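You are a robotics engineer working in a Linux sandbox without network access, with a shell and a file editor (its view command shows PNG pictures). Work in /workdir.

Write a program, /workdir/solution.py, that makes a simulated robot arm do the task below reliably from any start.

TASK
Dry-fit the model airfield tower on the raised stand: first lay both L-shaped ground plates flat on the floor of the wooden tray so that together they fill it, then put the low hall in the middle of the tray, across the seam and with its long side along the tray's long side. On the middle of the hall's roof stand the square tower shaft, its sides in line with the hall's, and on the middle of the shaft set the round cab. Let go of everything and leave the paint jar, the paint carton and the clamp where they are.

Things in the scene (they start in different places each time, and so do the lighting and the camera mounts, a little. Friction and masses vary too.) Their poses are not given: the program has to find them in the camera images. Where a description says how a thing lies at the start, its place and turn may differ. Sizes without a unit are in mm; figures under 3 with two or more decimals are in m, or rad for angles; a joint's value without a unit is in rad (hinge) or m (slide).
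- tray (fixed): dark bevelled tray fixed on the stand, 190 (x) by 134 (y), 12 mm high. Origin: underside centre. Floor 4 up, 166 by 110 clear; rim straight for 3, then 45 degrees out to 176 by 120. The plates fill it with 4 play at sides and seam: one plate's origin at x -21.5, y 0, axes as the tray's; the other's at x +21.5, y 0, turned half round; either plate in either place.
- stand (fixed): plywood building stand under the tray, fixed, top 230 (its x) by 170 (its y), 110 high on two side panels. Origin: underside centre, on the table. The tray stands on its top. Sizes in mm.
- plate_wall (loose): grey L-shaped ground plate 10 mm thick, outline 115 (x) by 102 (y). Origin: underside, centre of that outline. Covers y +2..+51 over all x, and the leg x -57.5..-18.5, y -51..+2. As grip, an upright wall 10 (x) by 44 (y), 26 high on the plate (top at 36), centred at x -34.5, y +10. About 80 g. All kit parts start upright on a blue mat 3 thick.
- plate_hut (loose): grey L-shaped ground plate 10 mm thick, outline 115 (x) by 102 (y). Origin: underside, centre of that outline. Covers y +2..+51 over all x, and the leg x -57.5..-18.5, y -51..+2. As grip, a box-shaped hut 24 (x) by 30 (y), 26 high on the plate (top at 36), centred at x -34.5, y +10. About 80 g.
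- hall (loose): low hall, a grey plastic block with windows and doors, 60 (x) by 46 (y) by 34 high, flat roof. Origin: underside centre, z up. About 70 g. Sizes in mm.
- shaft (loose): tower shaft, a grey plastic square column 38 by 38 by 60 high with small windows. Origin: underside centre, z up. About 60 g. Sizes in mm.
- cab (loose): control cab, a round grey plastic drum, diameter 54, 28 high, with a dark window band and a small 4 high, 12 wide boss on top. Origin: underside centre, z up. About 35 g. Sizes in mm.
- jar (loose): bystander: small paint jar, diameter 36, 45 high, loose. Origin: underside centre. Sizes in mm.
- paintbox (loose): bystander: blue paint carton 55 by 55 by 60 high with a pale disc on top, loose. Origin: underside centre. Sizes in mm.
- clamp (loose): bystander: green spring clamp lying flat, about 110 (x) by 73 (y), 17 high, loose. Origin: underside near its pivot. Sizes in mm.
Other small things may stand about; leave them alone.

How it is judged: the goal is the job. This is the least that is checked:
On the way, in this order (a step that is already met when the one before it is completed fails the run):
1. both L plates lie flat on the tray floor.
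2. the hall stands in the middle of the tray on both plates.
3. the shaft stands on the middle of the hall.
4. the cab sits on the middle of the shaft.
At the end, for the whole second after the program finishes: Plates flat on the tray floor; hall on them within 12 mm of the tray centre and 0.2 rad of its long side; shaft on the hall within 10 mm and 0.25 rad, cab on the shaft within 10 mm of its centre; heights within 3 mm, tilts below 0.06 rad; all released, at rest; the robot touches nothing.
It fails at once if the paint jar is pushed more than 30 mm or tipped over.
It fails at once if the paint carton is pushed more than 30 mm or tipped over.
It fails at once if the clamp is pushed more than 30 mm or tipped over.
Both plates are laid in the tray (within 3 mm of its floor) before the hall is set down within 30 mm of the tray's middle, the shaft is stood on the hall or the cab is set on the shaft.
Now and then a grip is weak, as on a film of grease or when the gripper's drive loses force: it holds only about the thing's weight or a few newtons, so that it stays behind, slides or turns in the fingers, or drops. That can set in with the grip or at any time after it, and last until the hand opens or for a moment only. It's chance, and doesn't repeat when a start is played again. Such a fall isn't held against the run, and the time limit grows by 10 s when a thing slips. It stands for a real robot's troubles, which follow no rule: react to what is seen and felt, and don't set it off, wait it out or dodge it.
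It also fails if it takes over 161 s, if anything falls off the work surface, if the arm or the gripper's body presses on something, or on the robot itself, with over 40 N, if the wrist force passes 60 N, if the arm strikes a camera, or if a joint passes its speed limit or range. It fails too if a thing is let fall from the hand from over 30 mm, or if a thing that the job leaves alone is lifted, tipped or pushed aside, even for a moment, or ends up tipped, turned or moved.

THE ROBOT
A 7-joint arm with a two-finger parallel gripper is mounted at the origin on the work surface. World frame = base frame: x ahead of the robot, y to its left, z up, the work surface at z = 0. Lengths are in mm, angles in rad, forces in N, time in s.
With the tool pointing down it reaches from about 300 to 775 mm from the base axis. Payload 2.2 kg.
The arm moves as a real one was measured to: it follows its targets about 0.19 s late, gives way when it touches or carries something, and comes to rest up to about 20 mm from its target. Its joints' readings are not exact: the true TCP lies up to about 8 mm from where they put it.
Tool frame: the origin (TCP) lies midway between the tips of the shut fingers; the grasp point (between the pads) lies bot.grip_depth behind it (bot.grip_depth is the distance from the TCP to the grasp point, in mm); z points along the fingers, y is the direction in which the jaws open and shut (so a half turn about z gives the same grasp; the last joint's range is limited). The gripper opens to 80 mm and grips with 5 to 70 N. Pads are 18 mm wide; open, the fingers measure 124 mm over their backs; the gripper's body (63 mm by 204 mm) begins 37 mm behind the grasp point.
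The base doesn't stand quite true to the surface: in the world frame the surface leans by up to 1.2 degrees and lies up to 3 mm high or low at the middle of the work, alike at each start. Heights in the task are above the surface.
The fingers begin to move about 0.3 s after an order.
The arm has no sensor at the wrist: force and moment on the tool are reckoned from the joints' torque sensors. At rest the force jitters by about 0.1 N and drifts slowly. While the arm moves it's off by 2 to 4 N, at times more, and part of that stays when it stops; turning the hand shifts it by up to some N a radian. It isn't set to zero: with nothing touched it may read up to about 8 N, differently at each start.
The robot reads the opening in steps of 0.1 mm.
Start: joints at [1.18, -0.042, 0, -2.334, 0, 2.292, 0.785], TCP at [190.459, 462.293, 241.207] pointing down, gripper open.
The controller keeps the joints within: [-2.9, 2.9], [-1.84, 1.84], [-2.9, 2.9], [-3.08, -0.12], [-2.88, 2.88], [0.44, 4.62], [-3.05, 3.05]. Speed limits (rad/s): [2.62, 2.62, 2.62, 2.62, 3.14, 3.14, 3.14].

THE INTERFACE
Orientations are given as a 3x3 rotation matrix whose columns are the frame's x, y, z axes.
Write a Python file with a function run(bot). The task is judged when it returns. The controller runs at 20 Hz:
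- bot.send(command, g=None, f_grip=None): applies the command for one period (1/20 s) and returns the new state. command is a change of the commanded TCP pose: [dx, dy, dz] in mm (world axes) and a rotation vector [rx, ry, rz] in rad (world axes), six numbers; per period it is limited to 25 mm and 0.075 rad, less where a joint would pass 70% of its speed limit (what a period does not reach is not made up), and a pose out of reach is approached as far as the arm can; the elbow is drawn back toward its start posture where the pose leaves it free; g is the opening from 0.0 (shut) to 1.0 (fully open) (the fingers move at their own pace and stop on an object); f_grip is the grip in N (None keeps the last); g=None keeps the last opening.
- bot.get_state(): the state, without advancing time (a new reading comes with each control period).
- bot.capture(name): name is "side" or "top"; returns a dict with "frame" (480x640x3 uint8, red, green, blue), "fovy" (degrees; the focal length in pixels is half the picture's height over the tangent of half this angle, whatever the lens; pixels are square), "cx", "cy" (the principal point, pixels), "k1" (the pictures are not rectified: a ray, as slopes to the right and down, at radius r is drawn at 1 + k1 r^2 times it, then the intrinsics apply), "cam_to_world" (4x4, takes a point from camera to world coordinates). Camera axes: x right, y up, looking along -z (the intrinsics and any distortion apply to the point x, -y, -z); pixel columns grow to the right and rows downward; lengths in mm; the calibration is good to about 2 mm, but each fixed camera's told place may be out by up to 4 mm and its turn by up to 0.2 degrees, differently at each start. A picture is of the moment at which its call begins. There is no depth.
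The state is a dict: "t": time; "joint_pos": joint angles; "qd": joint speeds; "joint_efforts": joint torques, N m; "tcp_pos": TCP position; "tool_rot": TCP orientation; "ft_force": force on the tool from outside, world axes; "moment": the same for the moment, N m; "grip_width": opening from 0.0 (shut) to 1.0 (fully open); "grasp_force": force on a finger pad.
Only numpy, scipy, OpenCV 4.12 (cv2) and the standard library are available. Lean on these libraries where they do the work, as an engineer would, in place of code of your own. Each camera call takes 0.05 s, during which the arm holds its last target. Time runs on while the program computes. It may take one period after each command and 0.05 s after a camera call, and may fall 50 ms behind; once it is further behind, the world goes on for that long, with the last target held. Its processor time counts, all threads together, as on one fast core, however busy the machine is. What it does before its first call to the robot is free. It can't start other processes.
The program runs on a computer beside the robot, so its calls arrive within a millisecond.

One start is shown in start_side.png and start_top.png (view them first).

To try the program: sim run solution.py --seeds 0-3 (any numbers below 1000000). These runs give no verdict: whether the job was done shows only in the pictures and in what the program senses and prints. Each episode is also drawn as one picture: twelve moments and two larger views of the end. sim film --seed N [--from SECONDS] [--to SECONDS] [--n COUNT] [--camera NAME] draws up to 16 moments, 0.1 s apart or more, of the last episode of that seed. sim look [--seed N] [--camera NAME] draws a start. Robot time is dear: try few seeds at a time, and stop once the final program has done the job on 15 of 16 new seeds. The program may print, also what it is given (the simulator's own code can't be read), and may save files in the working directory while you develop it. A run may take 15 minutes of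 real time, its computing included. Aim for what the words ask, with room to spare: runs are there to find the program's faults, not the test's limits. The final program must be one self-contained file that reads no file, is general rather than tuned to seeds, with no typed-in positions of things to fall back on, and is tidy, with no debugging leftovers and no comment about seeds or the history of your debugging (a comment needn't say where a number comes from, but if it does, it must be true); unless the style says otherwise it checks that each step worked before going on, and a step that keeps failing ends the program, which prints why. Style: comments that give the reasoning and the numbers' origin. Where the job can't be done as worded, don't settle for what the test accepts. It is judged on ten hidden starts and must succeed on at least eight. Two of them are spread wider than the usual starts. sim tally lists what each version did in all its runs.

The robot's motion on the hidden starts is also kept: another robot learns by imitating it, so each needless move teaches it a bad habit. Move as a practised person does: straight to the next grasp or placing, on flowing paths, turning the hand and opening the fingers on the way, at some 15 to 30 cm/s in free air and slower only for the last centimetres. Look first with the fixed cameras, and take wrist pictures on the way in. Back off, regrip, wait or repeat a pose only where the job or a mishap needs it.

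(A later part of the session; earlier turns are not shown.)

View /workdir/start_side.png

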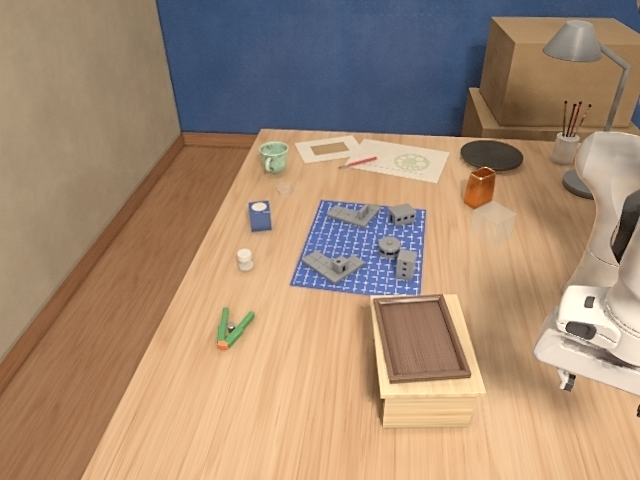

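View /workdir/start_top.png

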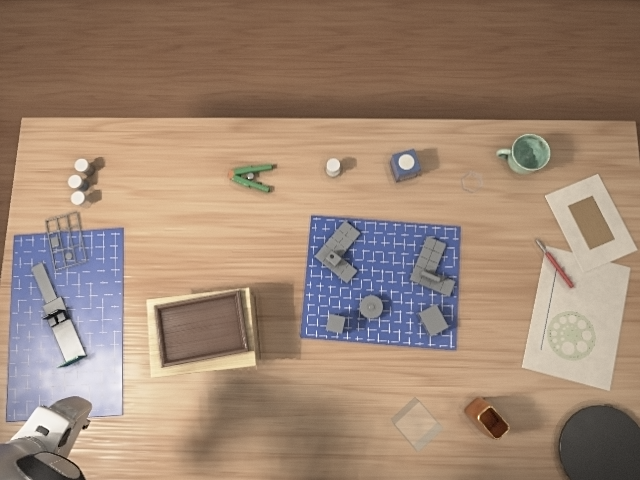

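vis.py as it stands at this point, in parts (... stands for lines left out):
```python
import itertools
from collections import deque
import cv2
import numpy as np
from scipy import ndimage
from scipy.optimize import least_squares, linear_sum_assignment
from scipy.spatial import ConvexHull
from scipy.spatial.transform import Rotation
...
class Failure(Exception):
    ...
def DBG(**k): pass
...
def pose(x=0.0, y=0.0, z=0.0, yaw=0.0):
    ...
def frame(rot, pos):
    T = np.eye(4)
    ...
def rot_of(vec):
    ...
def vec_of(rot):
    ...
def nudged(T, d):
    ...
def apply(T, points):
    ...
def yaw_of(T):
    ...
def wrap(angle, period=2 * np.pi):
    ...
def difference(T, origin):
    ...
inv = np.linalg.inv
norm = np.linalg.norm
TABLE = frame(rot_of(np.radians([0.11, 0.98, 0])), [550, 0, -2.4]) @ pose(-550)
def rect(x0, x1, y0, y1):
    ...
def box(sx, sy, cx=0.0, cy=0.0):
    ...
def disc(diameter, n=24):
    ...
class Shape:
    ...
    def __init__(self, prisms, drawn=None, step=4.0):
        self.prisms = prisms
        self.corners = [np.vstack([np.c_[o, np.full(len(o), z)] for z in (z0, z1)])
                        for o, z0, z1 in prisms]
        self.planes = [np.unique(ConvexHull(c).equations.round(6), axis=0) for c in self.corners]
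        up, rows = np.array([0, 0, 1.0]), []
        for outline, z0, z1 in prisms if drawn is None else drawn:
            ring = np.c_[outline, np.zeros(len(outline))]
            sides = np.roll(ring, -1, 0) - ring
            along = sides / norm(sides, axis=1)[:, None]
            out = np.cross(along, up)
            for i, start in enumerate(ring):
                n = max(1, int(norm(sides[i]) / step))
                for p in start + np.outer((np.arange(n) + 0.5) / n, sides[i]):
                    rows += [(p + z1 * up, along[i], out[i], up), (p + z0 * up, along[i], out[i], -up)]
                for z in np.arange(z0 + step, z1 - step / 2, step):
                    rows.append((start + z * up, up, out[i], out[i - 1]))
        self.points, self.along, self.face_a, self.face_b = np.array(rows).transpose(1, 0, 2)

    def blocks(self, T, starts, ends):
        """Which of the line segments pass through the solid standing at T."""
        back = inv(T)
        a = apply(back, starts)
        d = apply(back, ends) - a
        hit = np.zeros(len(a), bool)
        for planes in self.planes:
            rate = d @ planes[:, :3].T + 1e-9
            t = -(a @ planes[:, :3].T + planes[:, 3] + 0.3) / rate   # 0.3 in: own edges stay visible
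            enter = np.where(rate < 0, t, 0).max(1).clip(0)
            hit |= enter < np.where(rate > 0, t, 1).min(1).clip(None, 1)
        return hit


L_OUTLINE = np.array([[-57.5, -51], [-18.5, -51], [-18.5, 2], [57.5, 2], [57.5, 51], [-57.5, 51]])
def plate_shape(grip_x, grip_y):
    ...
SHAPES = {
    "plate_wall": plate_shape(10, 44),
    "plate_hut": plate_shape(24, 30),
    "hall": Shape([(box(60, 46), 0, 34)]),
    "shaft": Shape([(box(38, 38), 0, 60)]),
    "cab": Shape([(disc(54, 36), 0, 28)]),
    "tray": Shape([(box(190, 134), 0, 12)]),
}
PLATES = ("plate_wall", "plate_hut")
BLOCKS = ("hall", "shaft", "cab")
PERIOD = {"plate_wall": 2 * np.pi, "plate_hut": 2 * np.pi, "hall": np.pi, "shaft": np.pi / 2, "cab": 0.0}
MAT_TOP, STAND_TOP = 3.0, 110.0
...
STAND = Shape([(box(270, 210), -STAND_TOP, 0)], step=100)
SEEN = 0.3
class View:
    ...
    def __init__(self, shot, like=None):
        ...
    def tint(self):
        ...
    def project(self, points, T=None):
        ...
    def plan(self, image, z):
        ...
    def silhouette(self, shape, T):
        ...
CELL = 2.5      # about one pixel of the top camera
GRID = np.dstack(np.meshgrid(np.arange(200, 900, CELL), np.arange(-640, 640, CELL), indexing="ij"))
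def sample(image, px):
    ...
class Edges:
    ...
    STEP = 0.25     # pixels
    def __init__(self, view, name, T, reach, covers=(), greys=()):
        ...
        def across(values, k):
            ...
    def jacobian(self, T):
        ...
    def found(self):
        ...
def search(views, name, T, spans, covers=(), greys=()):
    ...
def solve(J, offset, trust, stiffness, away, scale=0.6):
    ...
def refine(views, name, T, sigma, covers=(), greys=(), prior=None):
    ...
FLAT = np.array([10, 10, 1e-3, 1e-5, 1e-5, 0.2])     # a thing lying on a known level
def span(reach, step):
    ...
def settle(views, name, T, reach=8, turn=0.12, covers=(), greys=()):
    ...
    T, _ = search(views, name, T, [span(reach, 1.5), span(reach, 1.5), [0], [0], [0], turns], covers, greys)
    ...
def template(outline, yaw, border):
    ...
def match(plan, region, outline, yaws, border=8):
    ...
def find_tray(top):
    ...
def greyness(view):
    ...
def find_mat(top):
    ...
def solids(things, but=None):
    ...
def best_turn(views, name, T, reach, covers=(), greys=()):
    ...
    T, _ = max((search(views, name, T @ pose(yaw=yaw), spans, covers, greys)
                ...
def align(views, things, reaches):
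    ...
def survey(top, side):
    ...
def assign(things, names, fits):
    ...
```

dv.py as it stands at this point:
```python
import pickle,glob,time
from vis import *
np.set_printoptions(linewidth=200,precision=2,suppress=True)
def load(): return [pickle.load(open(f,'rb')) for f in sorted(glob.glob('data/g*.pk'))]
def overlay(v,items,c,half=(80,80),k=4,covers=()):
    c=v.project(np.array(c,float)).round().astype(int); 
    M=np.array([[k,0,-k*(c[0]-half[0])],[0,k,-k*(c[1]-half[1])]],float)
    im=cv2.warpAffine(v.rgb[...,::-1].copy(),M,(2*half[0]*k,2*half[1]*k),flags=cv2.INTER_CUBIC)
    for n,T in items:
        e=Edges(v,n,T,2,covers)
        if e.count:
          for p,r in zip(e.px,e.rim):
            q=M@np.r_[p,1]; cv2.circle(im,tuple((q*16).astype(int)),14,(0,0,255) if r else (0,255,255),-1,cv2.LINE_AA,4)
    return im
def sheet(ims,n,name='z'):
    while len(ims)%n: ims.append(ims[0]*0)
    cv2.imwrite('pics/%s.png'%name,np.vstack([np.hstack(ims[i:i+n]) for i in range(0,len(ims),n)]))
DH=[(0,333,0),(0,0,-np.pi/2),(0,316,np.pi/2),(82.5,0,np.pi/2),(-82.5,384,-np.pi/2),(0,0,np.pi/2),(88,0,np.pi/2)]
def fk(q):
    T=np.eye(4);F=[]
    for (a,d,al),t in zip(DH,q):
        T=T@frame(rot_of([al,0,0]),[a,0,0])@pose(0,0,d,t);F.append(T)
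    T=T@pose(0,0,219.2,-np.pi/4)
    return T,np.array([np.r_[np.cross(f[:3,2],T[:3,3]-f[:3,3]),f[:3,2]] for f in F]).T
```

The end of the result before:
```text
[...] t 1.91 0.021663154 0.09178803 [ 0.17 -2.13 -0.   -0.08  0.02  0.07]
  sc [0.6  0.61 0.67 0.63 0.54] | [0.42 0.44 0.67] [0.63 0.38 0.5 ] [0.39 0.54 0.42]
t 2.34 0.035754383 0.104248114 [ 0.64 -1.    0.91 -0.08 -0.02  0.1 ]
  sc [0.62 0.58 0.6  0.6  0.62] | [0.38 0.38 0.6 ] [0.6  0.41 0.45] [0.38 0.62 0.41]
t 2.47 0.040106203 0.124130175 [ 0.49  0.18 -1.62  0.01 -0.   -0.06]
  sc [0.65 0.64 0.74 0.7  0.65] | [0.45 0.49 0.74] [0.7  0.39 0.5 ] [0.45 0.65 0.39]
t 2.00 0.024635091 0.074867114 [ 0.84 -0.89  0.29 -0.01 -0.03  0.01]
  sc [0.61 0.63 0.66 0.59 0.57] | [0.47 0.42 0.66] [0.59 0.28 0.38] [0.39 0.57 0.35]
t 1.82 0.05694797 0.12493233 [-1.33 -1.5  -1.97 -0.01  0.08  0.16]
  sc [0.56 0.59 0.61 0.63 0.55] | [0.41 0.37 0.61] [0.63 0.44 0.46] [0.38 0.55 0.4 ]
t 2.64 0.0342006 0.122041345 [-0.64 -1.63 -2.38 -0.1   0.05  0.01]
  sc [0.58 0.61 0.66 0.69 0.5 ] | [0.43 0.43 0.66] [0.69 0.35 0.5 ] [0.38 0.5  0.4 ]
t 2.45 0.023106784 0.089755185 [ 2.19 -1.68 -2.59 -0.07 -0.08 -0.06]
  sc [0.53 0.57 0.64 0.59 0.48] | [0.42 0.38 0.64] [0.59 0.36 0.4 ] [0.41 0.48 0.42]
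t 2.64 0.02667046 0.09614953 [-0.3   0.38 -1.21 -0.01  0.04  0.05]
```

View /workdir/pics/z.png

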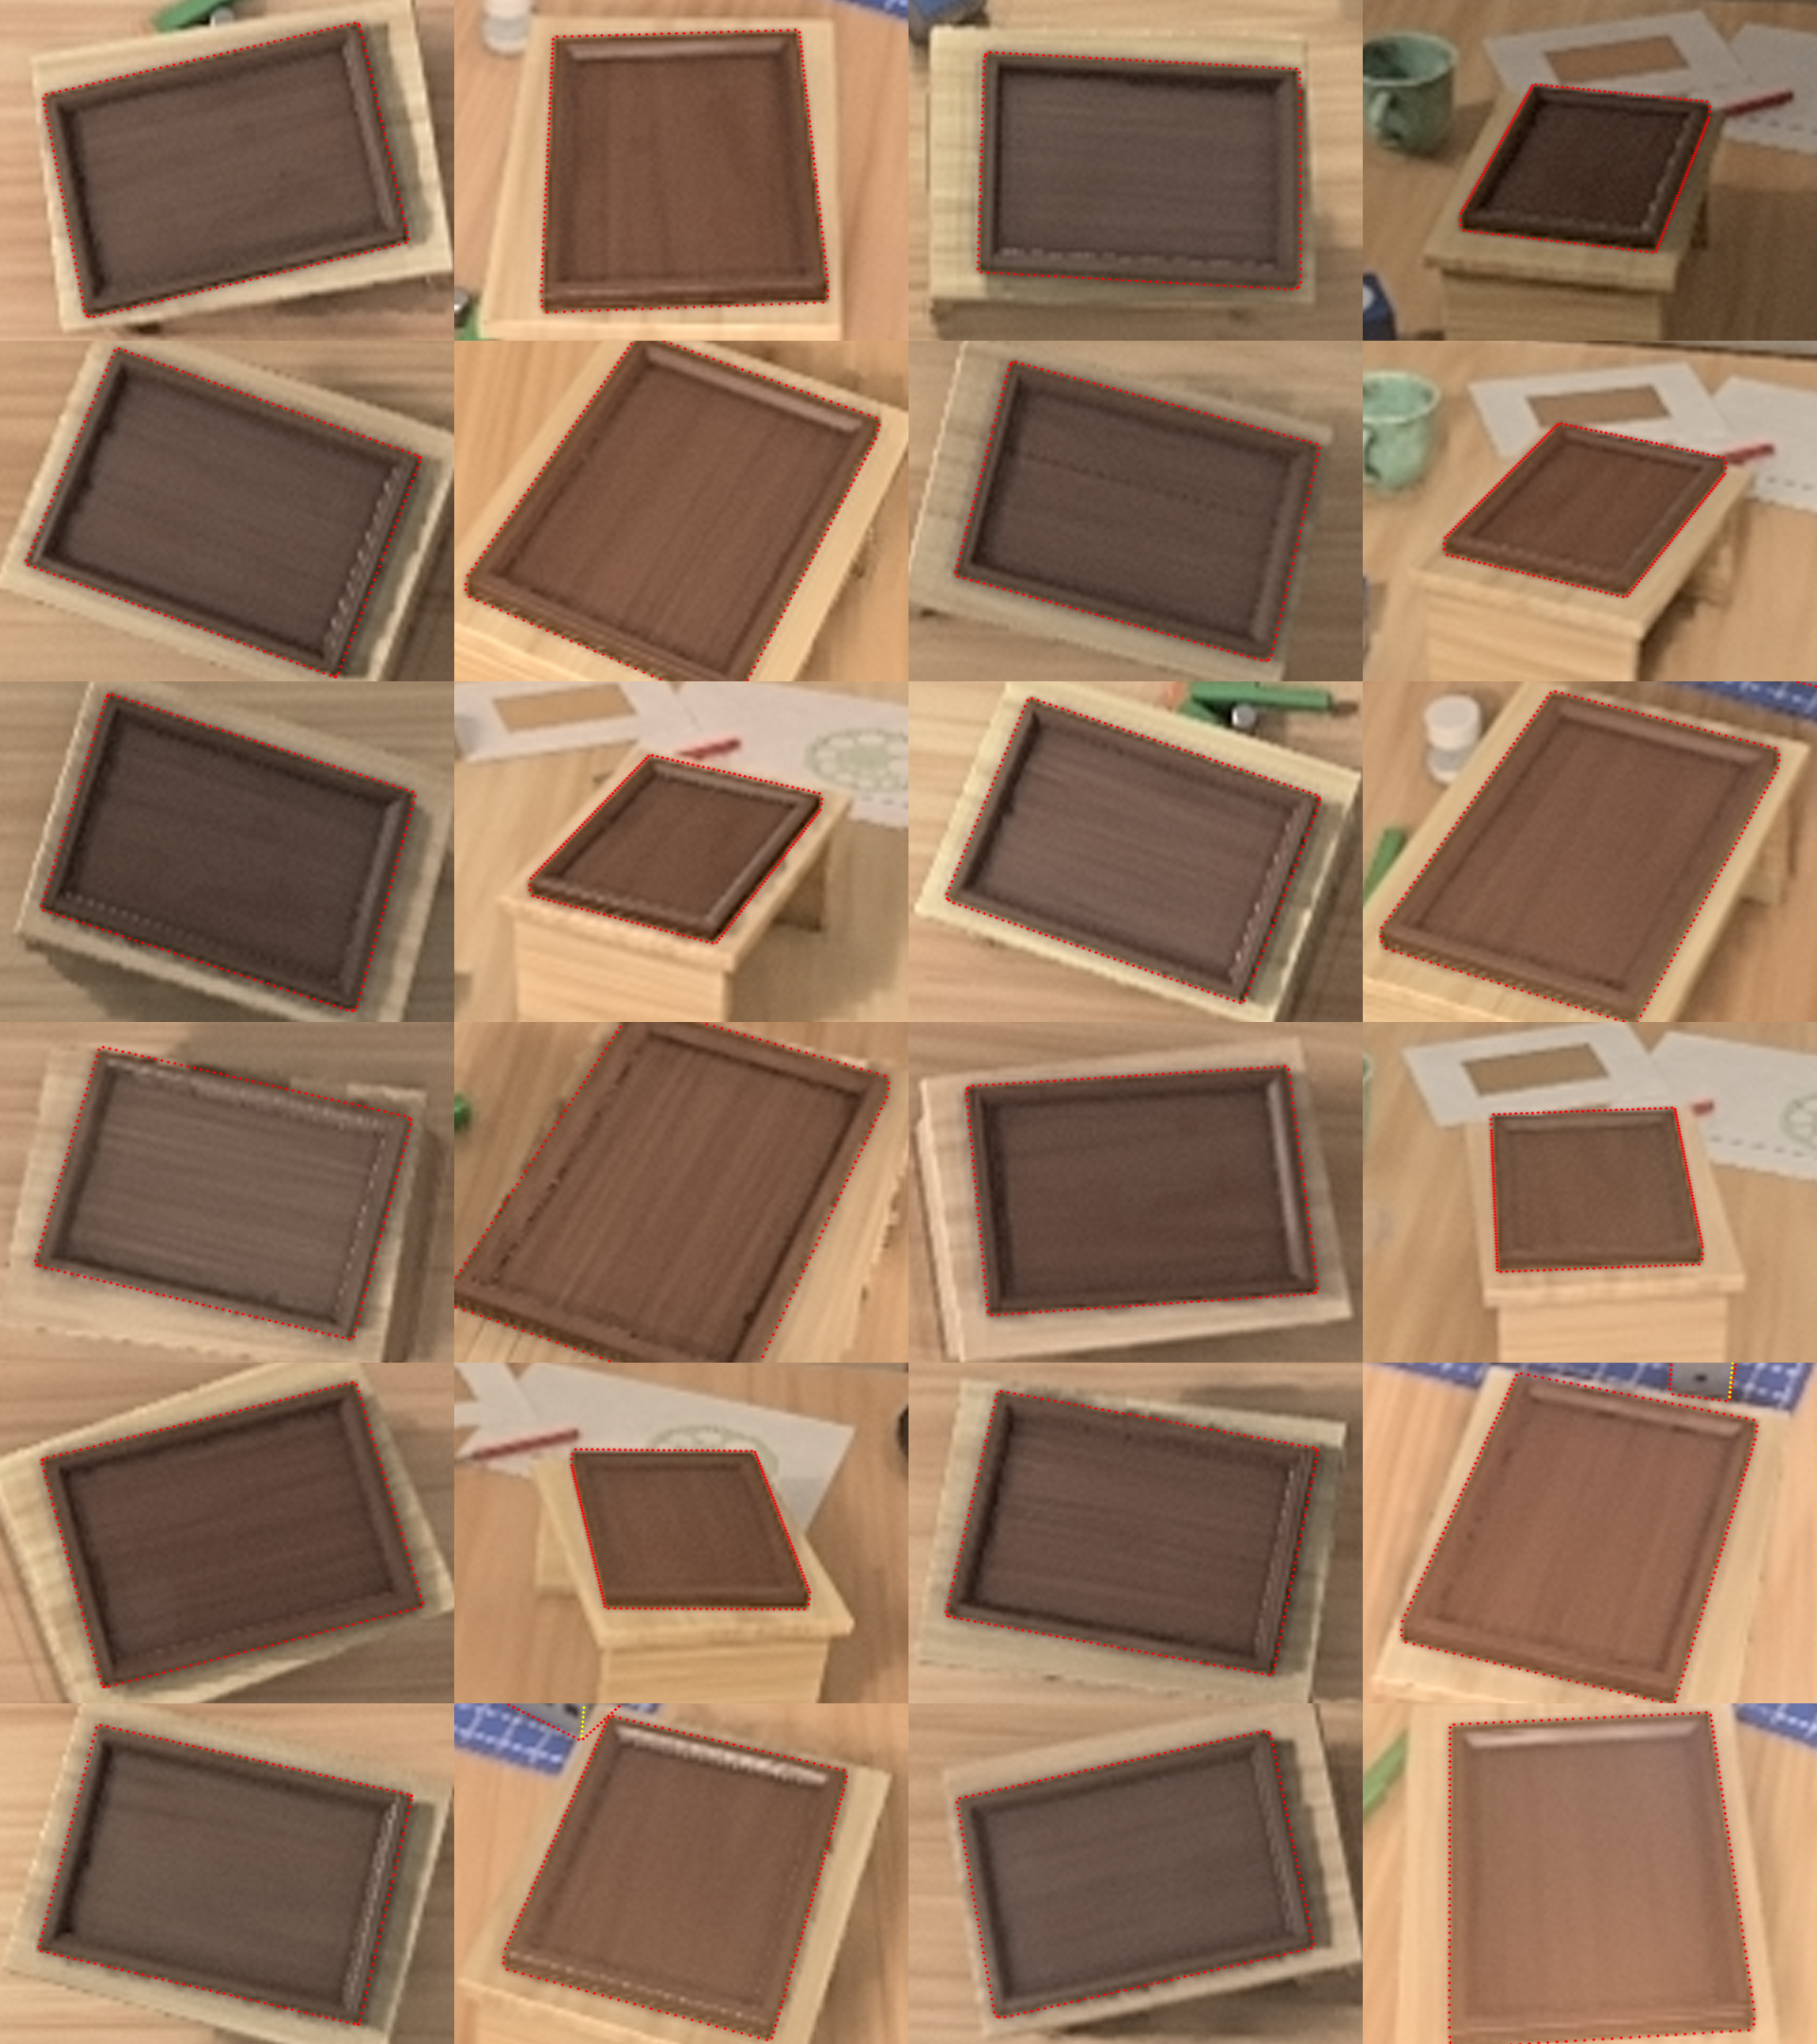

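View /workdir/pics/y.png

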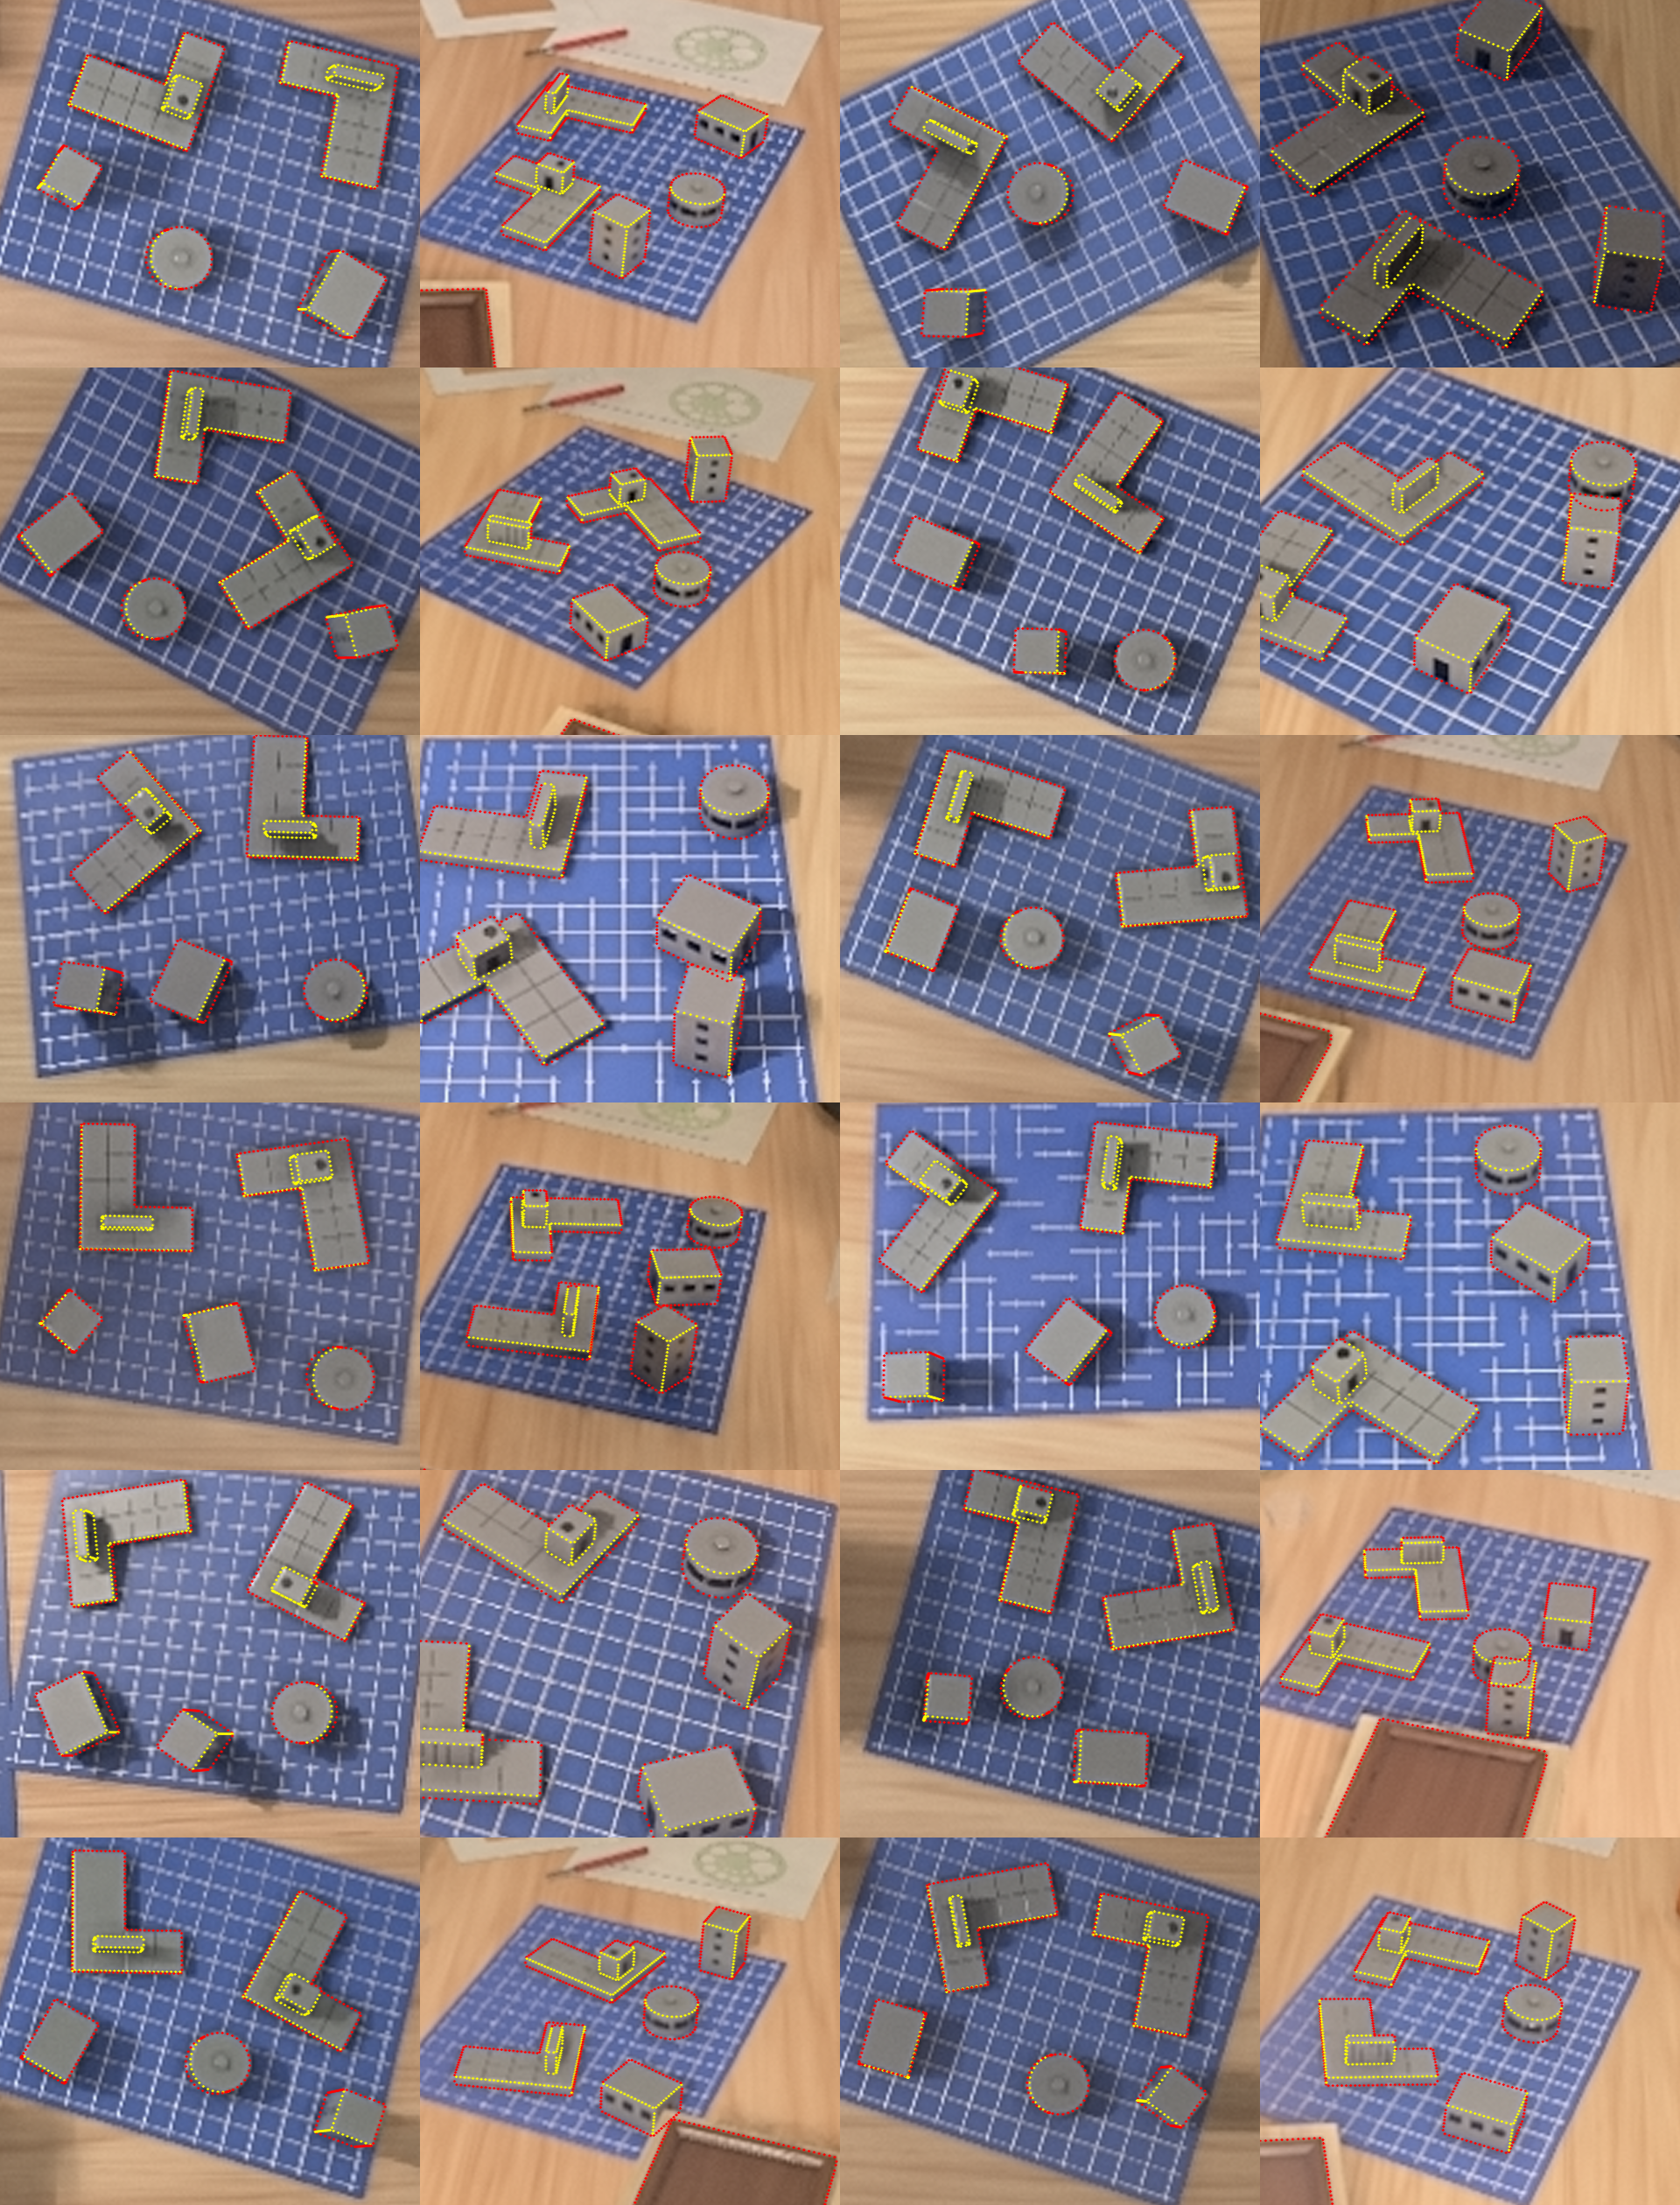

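```bash
cd /workdir; python3 - <<'E'
s=open('vis.py').read()
s=s.replace("""        back = inv(T)
        a = apply(back, starts)
        d = apply(back, ends) - a
        hit = np.zeros(len(a), bool)
""","""        a = (starts - T[:3, 3]) @ T[:3, :3]
        d = (ends - starts) @ T[:3, :3]
        hit = np.zeros(len(a), bool)
        w = self.middle - a
        if not np.any((w * w).sum(1) - (w * d).sum(1) ** 2 / (d * d).sum(1) < self.radius ** 2):
            return hit
""").replace("        up, rows = np.array([0, 0, 1.0]), []\n","""        every = np.vstack(self.corners)
        self.middle = (every.min(0) + every.max(0)) / 2
        self.radius = norm(every - self.middle, axis=1).max()
        up, rows = np.array([0, 0, 1.0]), []
""")
open('vis.py','w').write(s)
E
cat > arm.py <<'E'


# ---------------------------------------------------------------- the arm

DT = 0.05
FAST, TURN_RATE = 270.0, 1.2        # mm/s and rad/s in free air
FLIP = np.diag([1.0, -1, -1, 1])    # tool frame <-> hand frame, which has z up like the parts
# Link lengths a, d and twists of the Franka arm (modified Denavit-Hartenberg).
LINKS = [(0, 333, 0), (0, 0, -90), (0, 316, 90), (82.5, 0, 90), (-82.5, 384, -90), (0, 0, 90), (88, 0, 90)]
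LINK_FRAMES = [frame(rot_of([np.radians(twist), 0, 0]), [a, 0, 0]) @ pose(z=d) for a, d, twist in LINKS]
# How far each joint trails its target, fitted to logged free moves: per unit speed (s),
# per unit acceleration (s^2), and for dry friction (rad).
LAG = np.array([0.177, 0.258, 0.176, 0.262, 0.183, 0.295, 0.188])
INERTIA = np.array([0.017, 0.02, 0.015, 0.018, 0.008, 0.015, 0.01])
FRICTION = np.array([0.002, 0.0025, 0.002, 0.002, 0.008, 0.009, 0.015])
READING_ERROR = np.array([-4.0, 0.0, -3.0])

# The hand and arm as things that hide parts from the cameras, a few mm oversize.
BODY = Shape([(box(52, 212), 43, 140), (disc(120, 8), 115, 400)], step=500)
FINGER = Shape([(box(26, 20, 0, 7), -3, 18), (box(28, 28, 0, 12), 18, 46)], step=500)
LIMB = Shape([(box(240, 240), -90, 480)], step=500)


def coords(T, near):
    """A hand pose as x, y, z, tilt about x and y, and the yaw nearest to `near`."""
    axis = np.cross([0, 0, 1], T[:3, 2])
    tilt = axis / np.sinc(np.arccos(T[2, 2].clip(-1, 1)) / np.pi)
    return np.r_[T[:3, 3], tilt[:2], near + wrap(yaw_of(rot_of(-tilt) @ T[:3, :3]) - near)]


def hand_pose(c):
    return frame(rot_of([c[3], c[4], 0]), c[:3]) @ pose(yaw=c[5])


def last_joint(c):
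    """Joint 7 for a downward hand: it makes up the difference between bearing and yaw."""
    return np.pi / 4 + np.arctan2(c[1], c[0]) - c[5]


class Arm:
    """Follows queued straight moves, rounded by a half-second window into one flowing path."""

    WINDOW = np.hanning(12)[1:-1] / np.hanning(12).sum()

    def __init__(self, bot):
        self.bot, self.state = bot, bot.get_state()
        self.error = READING_ERROR.copy()
        self.sent = self.hand
        self.trim = np.zeros(6)
        self.opening, self.force, self.soft = 80.0, 35.0, False
        self.forces = deque([self.state["ft_force"]], 6)
        self.halt(coords(self.hand, np.pi / 4 + self.state["joint_pos"][0] - self.state["joint_pos"][6]))

    @property
    def hand(self):
        T = inv(TABLE) @ frame(self.state["tool_rot"], self.state["tcp_pos"]) @ FLIP
        return frame(T[:3, :3], T[:3, 3] + self.error)

    @property
    def width(self):
        return 80 * self.state["grip_width"]

    @property
    def end(self):
        """Where the queued moves lead."""
        return (self.queue[-1] if self.queue else self.recent[-1]).copy()

    @property
    def left(self):
        """Seconds until the queued moves are over."""
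        return DT * (len(self.queue) + sum(np.any(c != self.recent[-1]) or bool(self.queue) for c in self.recent))

    def joint_frames(self):
        steps = [link @ pose(yaw=q) for link, q in zip(LINK_FRAMES, self.state["joint_pos"])]
        return np.array(list(itertools.accumulate([inv(TABLE)] + steps, np.matmul))[1:])

    def covers(self):
        hand, joints = self.hand, self.joint_frames()[:, :3, 3]
        covers = [(BODY, hand)] + [(FINGER, hand @ pose(yaw=yaw) @ pose(y=self.width / 2)) for yaw in (0, np.pi)]
        for a, b in ((joints[1], joints[3]), (joints[3], joints[5])):
            covers.append((LIMB, frame(Rotation.align_vectors([b - a], [[0, 0, 1]])[0].as_matrix(), a)))
        return covers

    def halt(self, at=None):
        """Drop the queued moves and stay where the hand is."""
        self.ref = coords(self.hand, self.ref[5]) if at is None else at
        self.queue, self.recent = deque(), deque([self.ref] * len(self.WINDOW), len(self.WINDOW))
        self.speed = np.zeros(6)

    def line(self, goal, speed=FAST):
        start = self.end
        turn = max(norm((goal - start)[3:]), abs(last_joint(goal) - last_joint(start)) / 1.3)
        steps = max(1, round(max(norm((goal - start)[:3]) / speed, turn / TURN_RATE) / DT))
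        self.queue.extend(np.linspace(start, goal, steps + 1)[1:])

    def tick(self):
        """One control period."""
        miss = difference(hand_pose(self.ref), self.hand)
        # Pictures and thinking let the clock run on; the path keeps up with it.
        for _ in range(int(np.clip(round((self.bot.get_state()["t"] - self.state["t"]) / DT), 0, 2)) + 1):
            self.recent.append(self.queue.popleft() if self.queue else self.recent[-1])
            ref = self.WINDOW @ np.array(self.recent)
            speed = difference(hand_pose(ref), hand_pose(self.ref)) / DT
            gain, self.ref, self.speed = (speed - self.speed) / DT, ref, speed

        # Lead each joint by what it will trail, and correct what is left by PI feedback. In contact
        # (`soft`) the feedback is off, so that the arm gives way and the tray's bevel can guide it.
        joints = self.joint_frames()
        J = np.c_[np.cross(joints[:, :3, 2], self.hand[:3, 3] - joints[:, :3, 3]), joints[:, :3, 2]].T
        if self.soft:
            miss *= [0, 0, 0, 1, 1, 1]
        rate, accel, behind = (np.linalg.pinv(J) @ np.c_[speed, gain, miss]).T
        lead = J @ (LAG * rate + INERTIA * accel + FRICTION * np.tanh((rate + 6 * behind) / 0.03))
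        limit = np.array([4, 4, 4, 0.015, 0.015, 0.015])
        self.trim += 2.5 * DT * miss.clip(-limit, limit)
        step = difference(nudged(hand_pose(self.ref), lead + self.trim + 0.6 * miss), self.sent)
        step[:3] /= max(1, norm(step[:3]) / 24)     # the controller would cut off more without telling
        step[3:] /= max(1, norm(step[3:]) / 0.072)
        self.sent = nudged(self.sent, step)
        self.state = self.bot.send((step.reshape(2, 3) @ TABLE[:3, :3].T).ravel(), self.opening / 80, self.force)
        self.forces.append(self.state["ft_force"])
        DBG(tick=self)

    def run(self, left=0.0, watch=None):
        """Follow the queued moves until `left` seconds of them remain."""
        while self.left > left + 1e-6:
            self.tick()
            if watch:
                watch()

    def wait(self, done, limit):
        """Keep control running until done() or for `limit` seconds; returns done()."""
        for _ in range(round(limit / DT)):
            if done():
                break
            self.tick()
        return done()

    def on_target(self, mm, rad):
        miss = difference(hand_pose(self.end), self.hand)
        return norm(miss[:2]) < mm and abs(miss[5]) < rad

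    def touch_down(self, goal, speed, press):
        """Sink towards `goal` until something holds the hand up; False if nothing did."""
        self.line(goal, speed)
        free = np.median(self.forces, axis=0)[2]
        heights = deque([self.hand[2, 3]], 4)
        while self.left:
            self.tick()
            heights.append(self.hand[2, 3])
            stalled = heights[0] - heights[-1] < 1.0 and heights[-1] - self.ref[2] > 3
            push = self.state["ft_force"][2] - free
            if stalled and push > press or push > 12:
                self.halt()
                return True
        return False
E
cat > job.py <<'E'


# ---------------------------------------------------------------- planning

# Ways to grip: centre (x, y), hand yaw in the part's frame, width between the pads, lowest and
# highest fingertip level, and a cost in seconds. A plate is best held across its x: its weight
# then lies in line with the jaws and cannot swing it about them.
GRIPS = {
    "plate_wall": [(-34.5, 10, np.pi / 2, 10, 20, 25, 0), (-34.5, 10, 0, 44, 20, 25, 4)],
    "plate_hut": [(-34.5, 10, np.pi / 2, 24, 20, 25, 0), (-34.5, 10, 0, 30, 20, 25, 2)],
    "hall": [(0, 0, 0, 46, 14, 22, 0), (0, 0, np.pi / 2, 60, 14, 22, 3)],
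    "shaft": [(0, 0, a, 38, 32, 42, 0) for a in (0, np.pi / 2)],
    "cab": [(0, 0, a, 54, 10, 16, 0) for a in np.arange(12) * np.pi / 12],
}
SLACK = 26      # the jaws open this much wider than the part
HOVER = 24      # parts are carried this far above whatever they pass over
FLOOR = STAND_TOP + 4


def underside(opening):
    """Points on the underside of the fingers and the gripper's body, in the hand frame."""
    fingers = [(x, side * (opening / 2 + y), z) for x in (-9, 9) for side in (-1, 1)
               for y, z in ((0, 0), (12, 0), (22, 20))]
    body = [(x, y, 45.8) for x in (-24, 0, 24) for y in np.linspace(-102, 102, 15)]
    return np.array(fingers + body)


def cells(points):
    index = np.round((points[..., :2] - GRID[0, 0]) / CELL).astype(int).clip(0, np.array(GRID.shape[:2]) - 1)
    return index[..., 0], index[..., 1]


def relief(ground, bodies, margin):
    """A height map of the ground and the bodies, grown sideways by `margin`."""
    heights = ground.copy()
    for shape, T in bodies:
        for corners in shape.corners:
            corners, patch = apply(T, corners), np.zeros_like(heights)
            hull = cv2.convexHull(np.c_[cells(corners)[::-1]].astype(np.int32))
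            np.maximum(heights, cv2.fillConvexPoly(patch, hull, corners[:, 2].max()), heights)
    size = 2 * round(margin / CELL) + 1
    return cv2.dilate(heights, cv2.getStructuringElement(cv2.MORPH_ELLIPSE, (size, size)))


def taut_path(start, goal, points, heights):
    """Waypoints from start to goal, straight in plan and in side view a string drawn taut over
    the levels at which `points` (hand frame) clear the height map."""
    share = np.linspace(0, 1, 31)
    path = np.linspace(start, goal, len(share))
    for c in path:
        at = apply(hand_pose(c), points)
        c[2] += max(0, (heights[cells(at)] + HOVER - at[:, 2]).max())
    outline = np.vstack([np.c_[share, path[:, 2]], [[0, -1e3], [1, -1e3]]])
    return path[sorted(i for i in ConvexHull(outline).vertices if i < len(share))]


class Mishap(Exception):
    """One attempt at a part went wrong; it can be looked for and tried again."""


class Job:
    def __init__(self, bot):
        self.bot = bot
        self.first = {name: View(bot.capture(name)) for name in ("top", "side")}
        self.things, mat = survey(*self.first.values())
        self.arm = Arm(bot)
        # Whatever is to be left alone stands off the mat, so the ground counts as rising there.
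        self.ground = ((ndimage.distance_transform_edt(~mat) * CELL - 25) * 2).clip(MAT_TOP, 90).astype(np.float32)
        self.built = []
        self.held = None        # the part's pose in the hand frame
        self.sink = 0.0

    def look(self, name):
        view = View(self.bot.capture(name), self.first[name])
        DBG(view=view, job=self)
        return view

    def heights(self, margin, but=None):
        tray = self.things["tray"]
        return relief(self.ground, [(STAND, tray), (SHAPES["tray"], tray), *solids(self.things, but)], margin)

    def seats(self, name):
        """The poses in which the part may be put down."""
        tray = self.things["tray"]
        if name in PLATES and not self.built:
            # Towards its own corner, where the bevel forgives, leaving more play for the second plate.
            return [tray @ pose(yaw=yaw) @ pose(-23.5, 0.5, 4) for yaw in (0, np.pi)]
        if name in PLATES:
            return [self.second_seat(self.things[self.built[0]])]
        if name == "hall":
            return [tray @ pose(z=14, yaw=yaw) for yaw in (0, np.pi)]
        if name == "shaft":
            return [self.things["hall"] @ pose(z=34, yaw=k * np.pi / 2) for k in range(4)]
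        return [self.things["shaft"] @ pose(z=60, yaw=k * np.pi / 12) for k in range(24)]

    def second_seat(self, first):
        """Midway between the first plate and the rim, and 1 nearer the rim for its bevel."""
        tray = self.things["tray"]
        side = tray @ pose(yaw=np.pi * (abs(wrap(yaw_of(first) - yaw_of(tray))) < np.pi / 2))
        x, y = (inv(side) @ first)[:2, 3]
        # Seen from the free side, the plate meets the rim at x -25.5, y +4, the first plate at its x - 39, y - 4.
        turn = wrap(yaw_of(first) - yaw_of(side), np.pi)
        return side @ pose((x - 39 - 25.5) / 2 - 1, max(y, -4) / 2 + 0.5, 4, turn / 2)

    def choose(self, names):
        """The quickest safe way to fetch and place one of the parts:
        (name, hand coordinates at the part, width, seat)."""
        options, now = [], self.arm.end
        for name in names:
            T, heights, seats = self.things[name], self.heights(6, name), self.seats(name)
            for (x, y, angle, width, low, high, cost), flip in itertools.product(GRIPS[name], (0, np.pi)):
                points = underside(min(80, width + SLACK))
                at = apply(T @ pose(x, y, low, angle), points)
                short = heights[cells(at)] + 7 - at[:, 2]
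                lift = np.clip(short[short < high - low + 4].max(initial=0), 0, high - low)
                cost += 0.05 * lift + 0.5 * (short - lift).clip(0).sum()
                grip = pose(x, y, low + lift, angle + flip)
                pick = self.within_range(T @ grip)
                for seat in seats:
                    put = self.within_range(seat @ grip)
                    toward = self.first["side"].T[:2, 3] - put[:2]
                    # Jaws that point at the side camera hide the part behind the gripper's body.
                    hidden = abs(hand_pose(put)[:2, 1] @ toward) / norm(toward)
                    strain = sum(max(0, abs(last_joint(c)) - 2.5) for c in (pick, put))
                    time = sum(np.hypot(norm(b[:2] - a[:2]) / FAST, (b[5] - a[5]) / TURN_RATE)
                               for a, b in ((now, pick), (pick, put)))
                    options.append((cost + time + hidden ** 2 + 20 * strain, name, pick, width, seat))
        best = min(options, key=lambda option: option[0])
        DBG(choice=best)
        return best[1:]

    @staticmethod
    def within_range(T):
        """Hand coordinates with the yaw that keeps joint 7 within half a turn of its middle."""
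        return coords(T, np.pi / 4 + np.arctan2(T[1, 3], T[0, 3]))

    def travel(self, goal, carrying=None, but=None):
        """Queue a path over everything to `goal` or, where that is too low, to right above it."""
        arm = self.arm
        points = underside(max(arm.opening, arm.width))
        if carrying:
            points = np.vstack([points, apply(self.held, SHAPES[carrying].points[::3])])
        path = taut_path(arm.end, goal, points, self.heights(22, carrying))
        if path[0][2] > arm.end[2] + 1:
            arm.line(path[0], 200)
        for waypoint in path[1:]:
            arm.line(waypoint)

    def pick(self, name, at, width):
        arm = self.arm
        opening = min(80, width + SLACK)
        self.travel(at + [0, 0, 45, 0, 0, 0])
        arm.line(at + [0, 0, 14, 0, 0, 0], 150)
        arm.line(at, 50)
        arm.run(max(1.4, arm.left - 1.0))
        arm.opening = opening
        arm.run(0.15)
        arm.opening = 0
        self.check_built()
        arm.wait(lambda: arm.state["grasp_force"] > 0.7 * arm.force or arm.width < width - 6, 1.5)
        DBG(note=("gripped", name, arm.width, arm.state["grasp_force"], difference(arm.hand, hand_pose(at))))
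        if abs(arm.width - width) > 3:
            raise Mishap(f"the jaws stopped at {arm.width:.1f} mm, not {width}")
        # The jaws centre the part and square it with themselves.
        held = inv(arm.hand) @ self.things[name]
        planned = inv(hand_pose(at)) @ self.things[name]
        self.held = frame(planned[:3, :3], [held[0, 3], planned[1, 3], held[2, 3]])
        arm.halt()

    def sight(self, name, reach):
        """Correct the part's pose in the hand from a side picture. One camera gives no depth,
        so the height stays as the grip and the joints tell it."""
        arm = self.arm
        covers, greys, guess = arm.covers(), solids(self.things, name), arm.hand @ self.held
        view = self.look("side")
        turns = span(0.04, 0.02) if PERIOD[name] else [0]
        T, _ = search([view], name, guess, [span(reach, 1.5), span(reach, 1.5), [0], [0], [0], turns], covers, greys)
        T, score = refine([view], name, T, np.array([6, 6, 0.1, 0.004, 0.004, 0.03]), covers, greys, guess)
        DBG(fit=(name, view, T, covers, greys, guess), note=("sight", name, score, difference(T, guess) * [1, 1, 1, 57, 57, 57]))
        self.held = inv(arm.hand) @ T

    def place(self, name, seat):
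        arm = self.arm

        def over(height):
            return coords(pose(z=height) @ seat @ inv(self.held), arm.end[5])

        rim = 8 + 2 * len(self.built) if name in PLATES else 0
        arm.line(arm.end + [0, 0, 12, 0, 0, 0], 100)
        self.travel(self.within_range(pose(z=rim + HOVER) @ seat @ inv(self.held)), name)
        arm.line(over(rim + 18), 120)
        arm.run(0.15)
        self.sight(name, 12)
        arm.line(over(rim + 5), 60)
        arm.run(0.25)
        if name in PLATES:
            arm.run(0.1)
            arm.wait(lambda: arm.on_target(1.2, 0.012), 1.0)
        arm.line(over(rim - 2), 35)
        arm.run(0.5)
        arm.soft = True
        touched = arm.touch_down(over(-22), 35, 3.0)
        T = arm.hand @ self.held
        DBG(note=("down", name, touched, difference(T, seat) * [1, 1, 1, 57, 57, 57]))
        self.held[2, 3] -= T[2, 3] - seat[2, 3]
        arm.opening = min(80, arm.width + SLACK)
        self.sight(name, 4.5)
        T = arm.hand @ self.held
        DBG(note=("seated", name, difference(T, seat) * [1, 1, 1, 57, 57, 57]))
        self.things[name] = pose(*T[:2, 3], seat[2, 3], yaw_of(T))
        arm.wait(lambda: arm.width > arm.opening - SLACK / 2, 1.0)
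        arm.soft = False
        arm.halt()
        self.built.append(name)

    def check_built(self):
        if not self.built:
            return
        name = self.built[-1]
        views, covers, greys = [self.look("top"), self.look("side")], self.arm.covers(), solids(self.things, name)
        T, score = settle(views, name, self.things[name], 6, 0.06, covers, greys)
        DBG(fit=(name, views[0], T, covers, greys, self.things[name]), note=("check", name, score, difference(T, self.things[name]) * [1, 1, 1, 57, 57, 57], (inv(self.things["tray"]) @ T)[:2, 3]))
        DBG(fit=(name, views[1], T, covers, greys, self.things[name]))
        self.things[name] = T

    def build(self):
        while len(self.built) < 5:
            names = [n for n in PLATES if n not in self.built] or [BLOCKS[len(self.built) - 2]]
            name, at, width, seat = self.choose(names)
            self.pick(name, at, width)
            seat = min(self.seats(name), key=lambda T: abs(wrap(yaw_of(T) - yaw_of(seat))))
            self.place(name, seat)
        self.arm.line(self.arm.end + [0, 0, 70, 0, 0, 0], 180)
        self.arm.run()
        self.check_built()


def run(bot):
    try:
        Job(bot).build()
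    except (Failure, Mishap) as failure:
        print("Stopped:", failure)
E
cat > devtail.py <<'E'

import pickle,time as _time,traceback
np.set_printoptions(linewidth=200,precision=1,suppress=True)
_L=dict(ticks=[],fits=[],views=[],notes=[]);_B=[None]
def DBG(tick=None,view=None,job=None,fit=None,note=None,choice=None,**k):
    if tick is not None:
        a=tick;_L['ticks'].append(dict(a.state,ref=a.ref,hand=a.hand,sent=a.sent,trim=a.trim.copy(),soft=a.soft,opening=a.opening,error=a.error.copy()))
    t=_L['ticks'][-1]['t'] if _L['ticks'] else 0
    if view is not None: _L['views'].append((t,view.rgb,view.T,view.grey,view.focal,view.centre,view.k1,dict(job.things),job.arm.state))
    if fit is not None:
        n,v,T,c,g,guess=fit; nm={id(s):k for k,s in {**SHAPES,'BODY':BODY,'FINGER':FINGER,'LIMB':LIMB,'STAND':STAND}.items()}
        _L['fits'].append((t,n,(v.rgb,v.T,v.grey,v.focal,v.centre,v.k1),T,[(nm[id(s)],x) for s,x in c],[(nm[id(s)],x) for s,x in g],guess))
    if choice is not None: note=('choice',)+tuple(choice[:4])
    if note is not None: print('%.1f'%t,*['%.2f'%x if isinstance(x,(float,np.floating)) else x for x in note]); _L['notes'].append((t,note))
_run=run
class _Bot:
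    def __init__(s,b): s.b=b; s.grip_depth=b.grip_depth; s.get_state=b.get_state; s.send=b.send; _L['shots']=[]
    def capture(s,n):
        r=s.b.capture(n)
        if len(_L['shots'])<2: _L['shots'].append(r)
        return r
def run(bot):
    b=_Bot(bot)
    if 'hook' in globals(): hook(b)
    try: _run(b)
    except Exception: print(traceback.format_exc())
    _L['end']=[bot.capture('top'),bot.capture('side')]
    tag='%d_%d'%(_time.time()%100000,_L['shots'][0]['cam_to_world'][0,3]*10%1000); print('log',tag)
    pickle.dump(_L,open('data/r%s.pk'%tag,'wb'))
E
cat > mk.sh <<'E'
cat vis.py arm.py job.py > lib.py; cat lib.py devtail.py > dev.py
E
sed -i 's/from vis import/from lib import/' dv.py; sh mk.sh; sim run dev.py --seeds 0
```

```text
seed 0: ran (44.93 s, 1.03 s of it while the program computed)
  peaks (forces smoothed over 0.04 s; joint_speed as a share of its limit): {'wrist_N': 19.77, 'joint_speed': 0.46}
  printed:
    0.0 choice 5.74 plate_hut [ 568.6 -252.    23.    -0.    -0.    -0.4] 24
    5.6 gripped plate_hut 23.69 34.89 [-0.4 -0.1 -1.5  0.  -0.   0. ]
    7.7 sight plate_hut 0.69 [ 1.8 -2.7  0.   0.   0.  -0.4]
    9.1 down plate_hut True [ 0.4 -1.1 -0.1 -0.   0.  -0. ]
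    9.1 sight plate_hut 0.73 [-0.  -1.2  0.  -0.  -0.  -0.5]
    9.1 seated plate_hut [ 0.4 -2.3  0.  -0.1  0.  -0.5]
    9.7 choice 8.89 plate_wall [ 585.3 -410.1   23.     0.    -0.    -0.2] 44
    12.7 check plate_hut 0.69 [ 1.2  0.9  0.  -0.  -0.   0.3] [-25.2  -0.7]
    13.4 gripped plate_wall 43.41 34.90 [ 2.2 -0.2 -0.4 -0.  -0.   0. ]
    16.6 sight plate_wall 0.47 [-1.5 -4.9  0.   0.   0.   0.6]
    19.0 down plate_wall True [-0.6 -1.1 -0.2 -0.1 -0.2 -0.1]
    19.0 sight plate_wall 0.54 [ 2.7  0.6  0.  -0.   0.   0.1]
    19.0 seated plate_wall [ 2.1 -0.5  0.  -0.1 -0.2 -0. ]
    19.6 choice 6.71 hall [ 392.3 -388.2   25.    -0.    -0.    -0.6] 46
    23.1 check plate_wall 0.59 [ 1.   0.6  0.   0.   0.  -0.2] [20.  -3.9]
    23.8 gripped hall 45.50 34.94 [-0.6 -2.7 -1.6 -0.   0.   0. ]
    27.0 sight hall 0.29 [ 1.5 -3.2  0.   0.   0.  -0. ]
    27.8 down hall True [ 0.3 -3.4  0.9 -0.3 -0.1 -0.3]
    27.8 sight hall 0.31 [ 0.3 -2.6  0.   0.   0.   0.1]
    27.8 seated hall [ 0.6 -6.   0.  -0.3 -0.  -0.2]
    28.4 choice 2.87 shaft [ 495.1 -147.5   35.    -0.     0.    -0.5] 38
    30.8 check hall 0.33 [-0.1  3.6 -0.  -0.  -0.   0.4] [-2.4  0. ]
    31.6 gripped shaft 37.57 34.99 [ 1.3  0.1  0.7  0.  -0.  -0. ]
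    33.6 sight shaft 0.35 [ 1.5 -1.7  0.   0.   0.   0.1]
    34.5 down shaft True [-0.4  1.7  1.4 -0.3 -0.1  0.2]
    34.5 sight shaft 0.39 [ 0.4 -3.3  0.   0.   0.   0.1]
    34.5 seated shaft [ 0.1 -1.6  0.  -0.3 -0.1  0.3]
    35.0 choice 3.44 cab [ 424.5 -244.6   13.    -0.    -0.    -1.2] 54
    38.0 check shaft 0.36 [-0.4  4.   0.  -0.   0.  -1.6] [-0.  -0.2]
    38.7 gripped cab 53.11 35.00 [1.6 1.  1.7 0.  0.  0. ]
    41.1 sight cab 0.31 [ 0.2  5.8 -0.  -0.  -0.  -0. ]
    42.0 down cab True [ 1.2  1.2  0.9  0.  -0.3 -0.1]
    42.0 sight cab 0.34 [-0.6  0.  -0.  -0.   0.   0. ]
    42.0 seated cab [ 0.6  1.2 -0.   0.  -0.3 -0.1]
    43.4 check cab 0.47 [ 1.6 -8.1  0.  -0.  -0.   0.2] [-7.2 -0.8]
    log 15512_102
seed 0 drawn, picture: /workdir/pics/film_15_0.png
1 run
```

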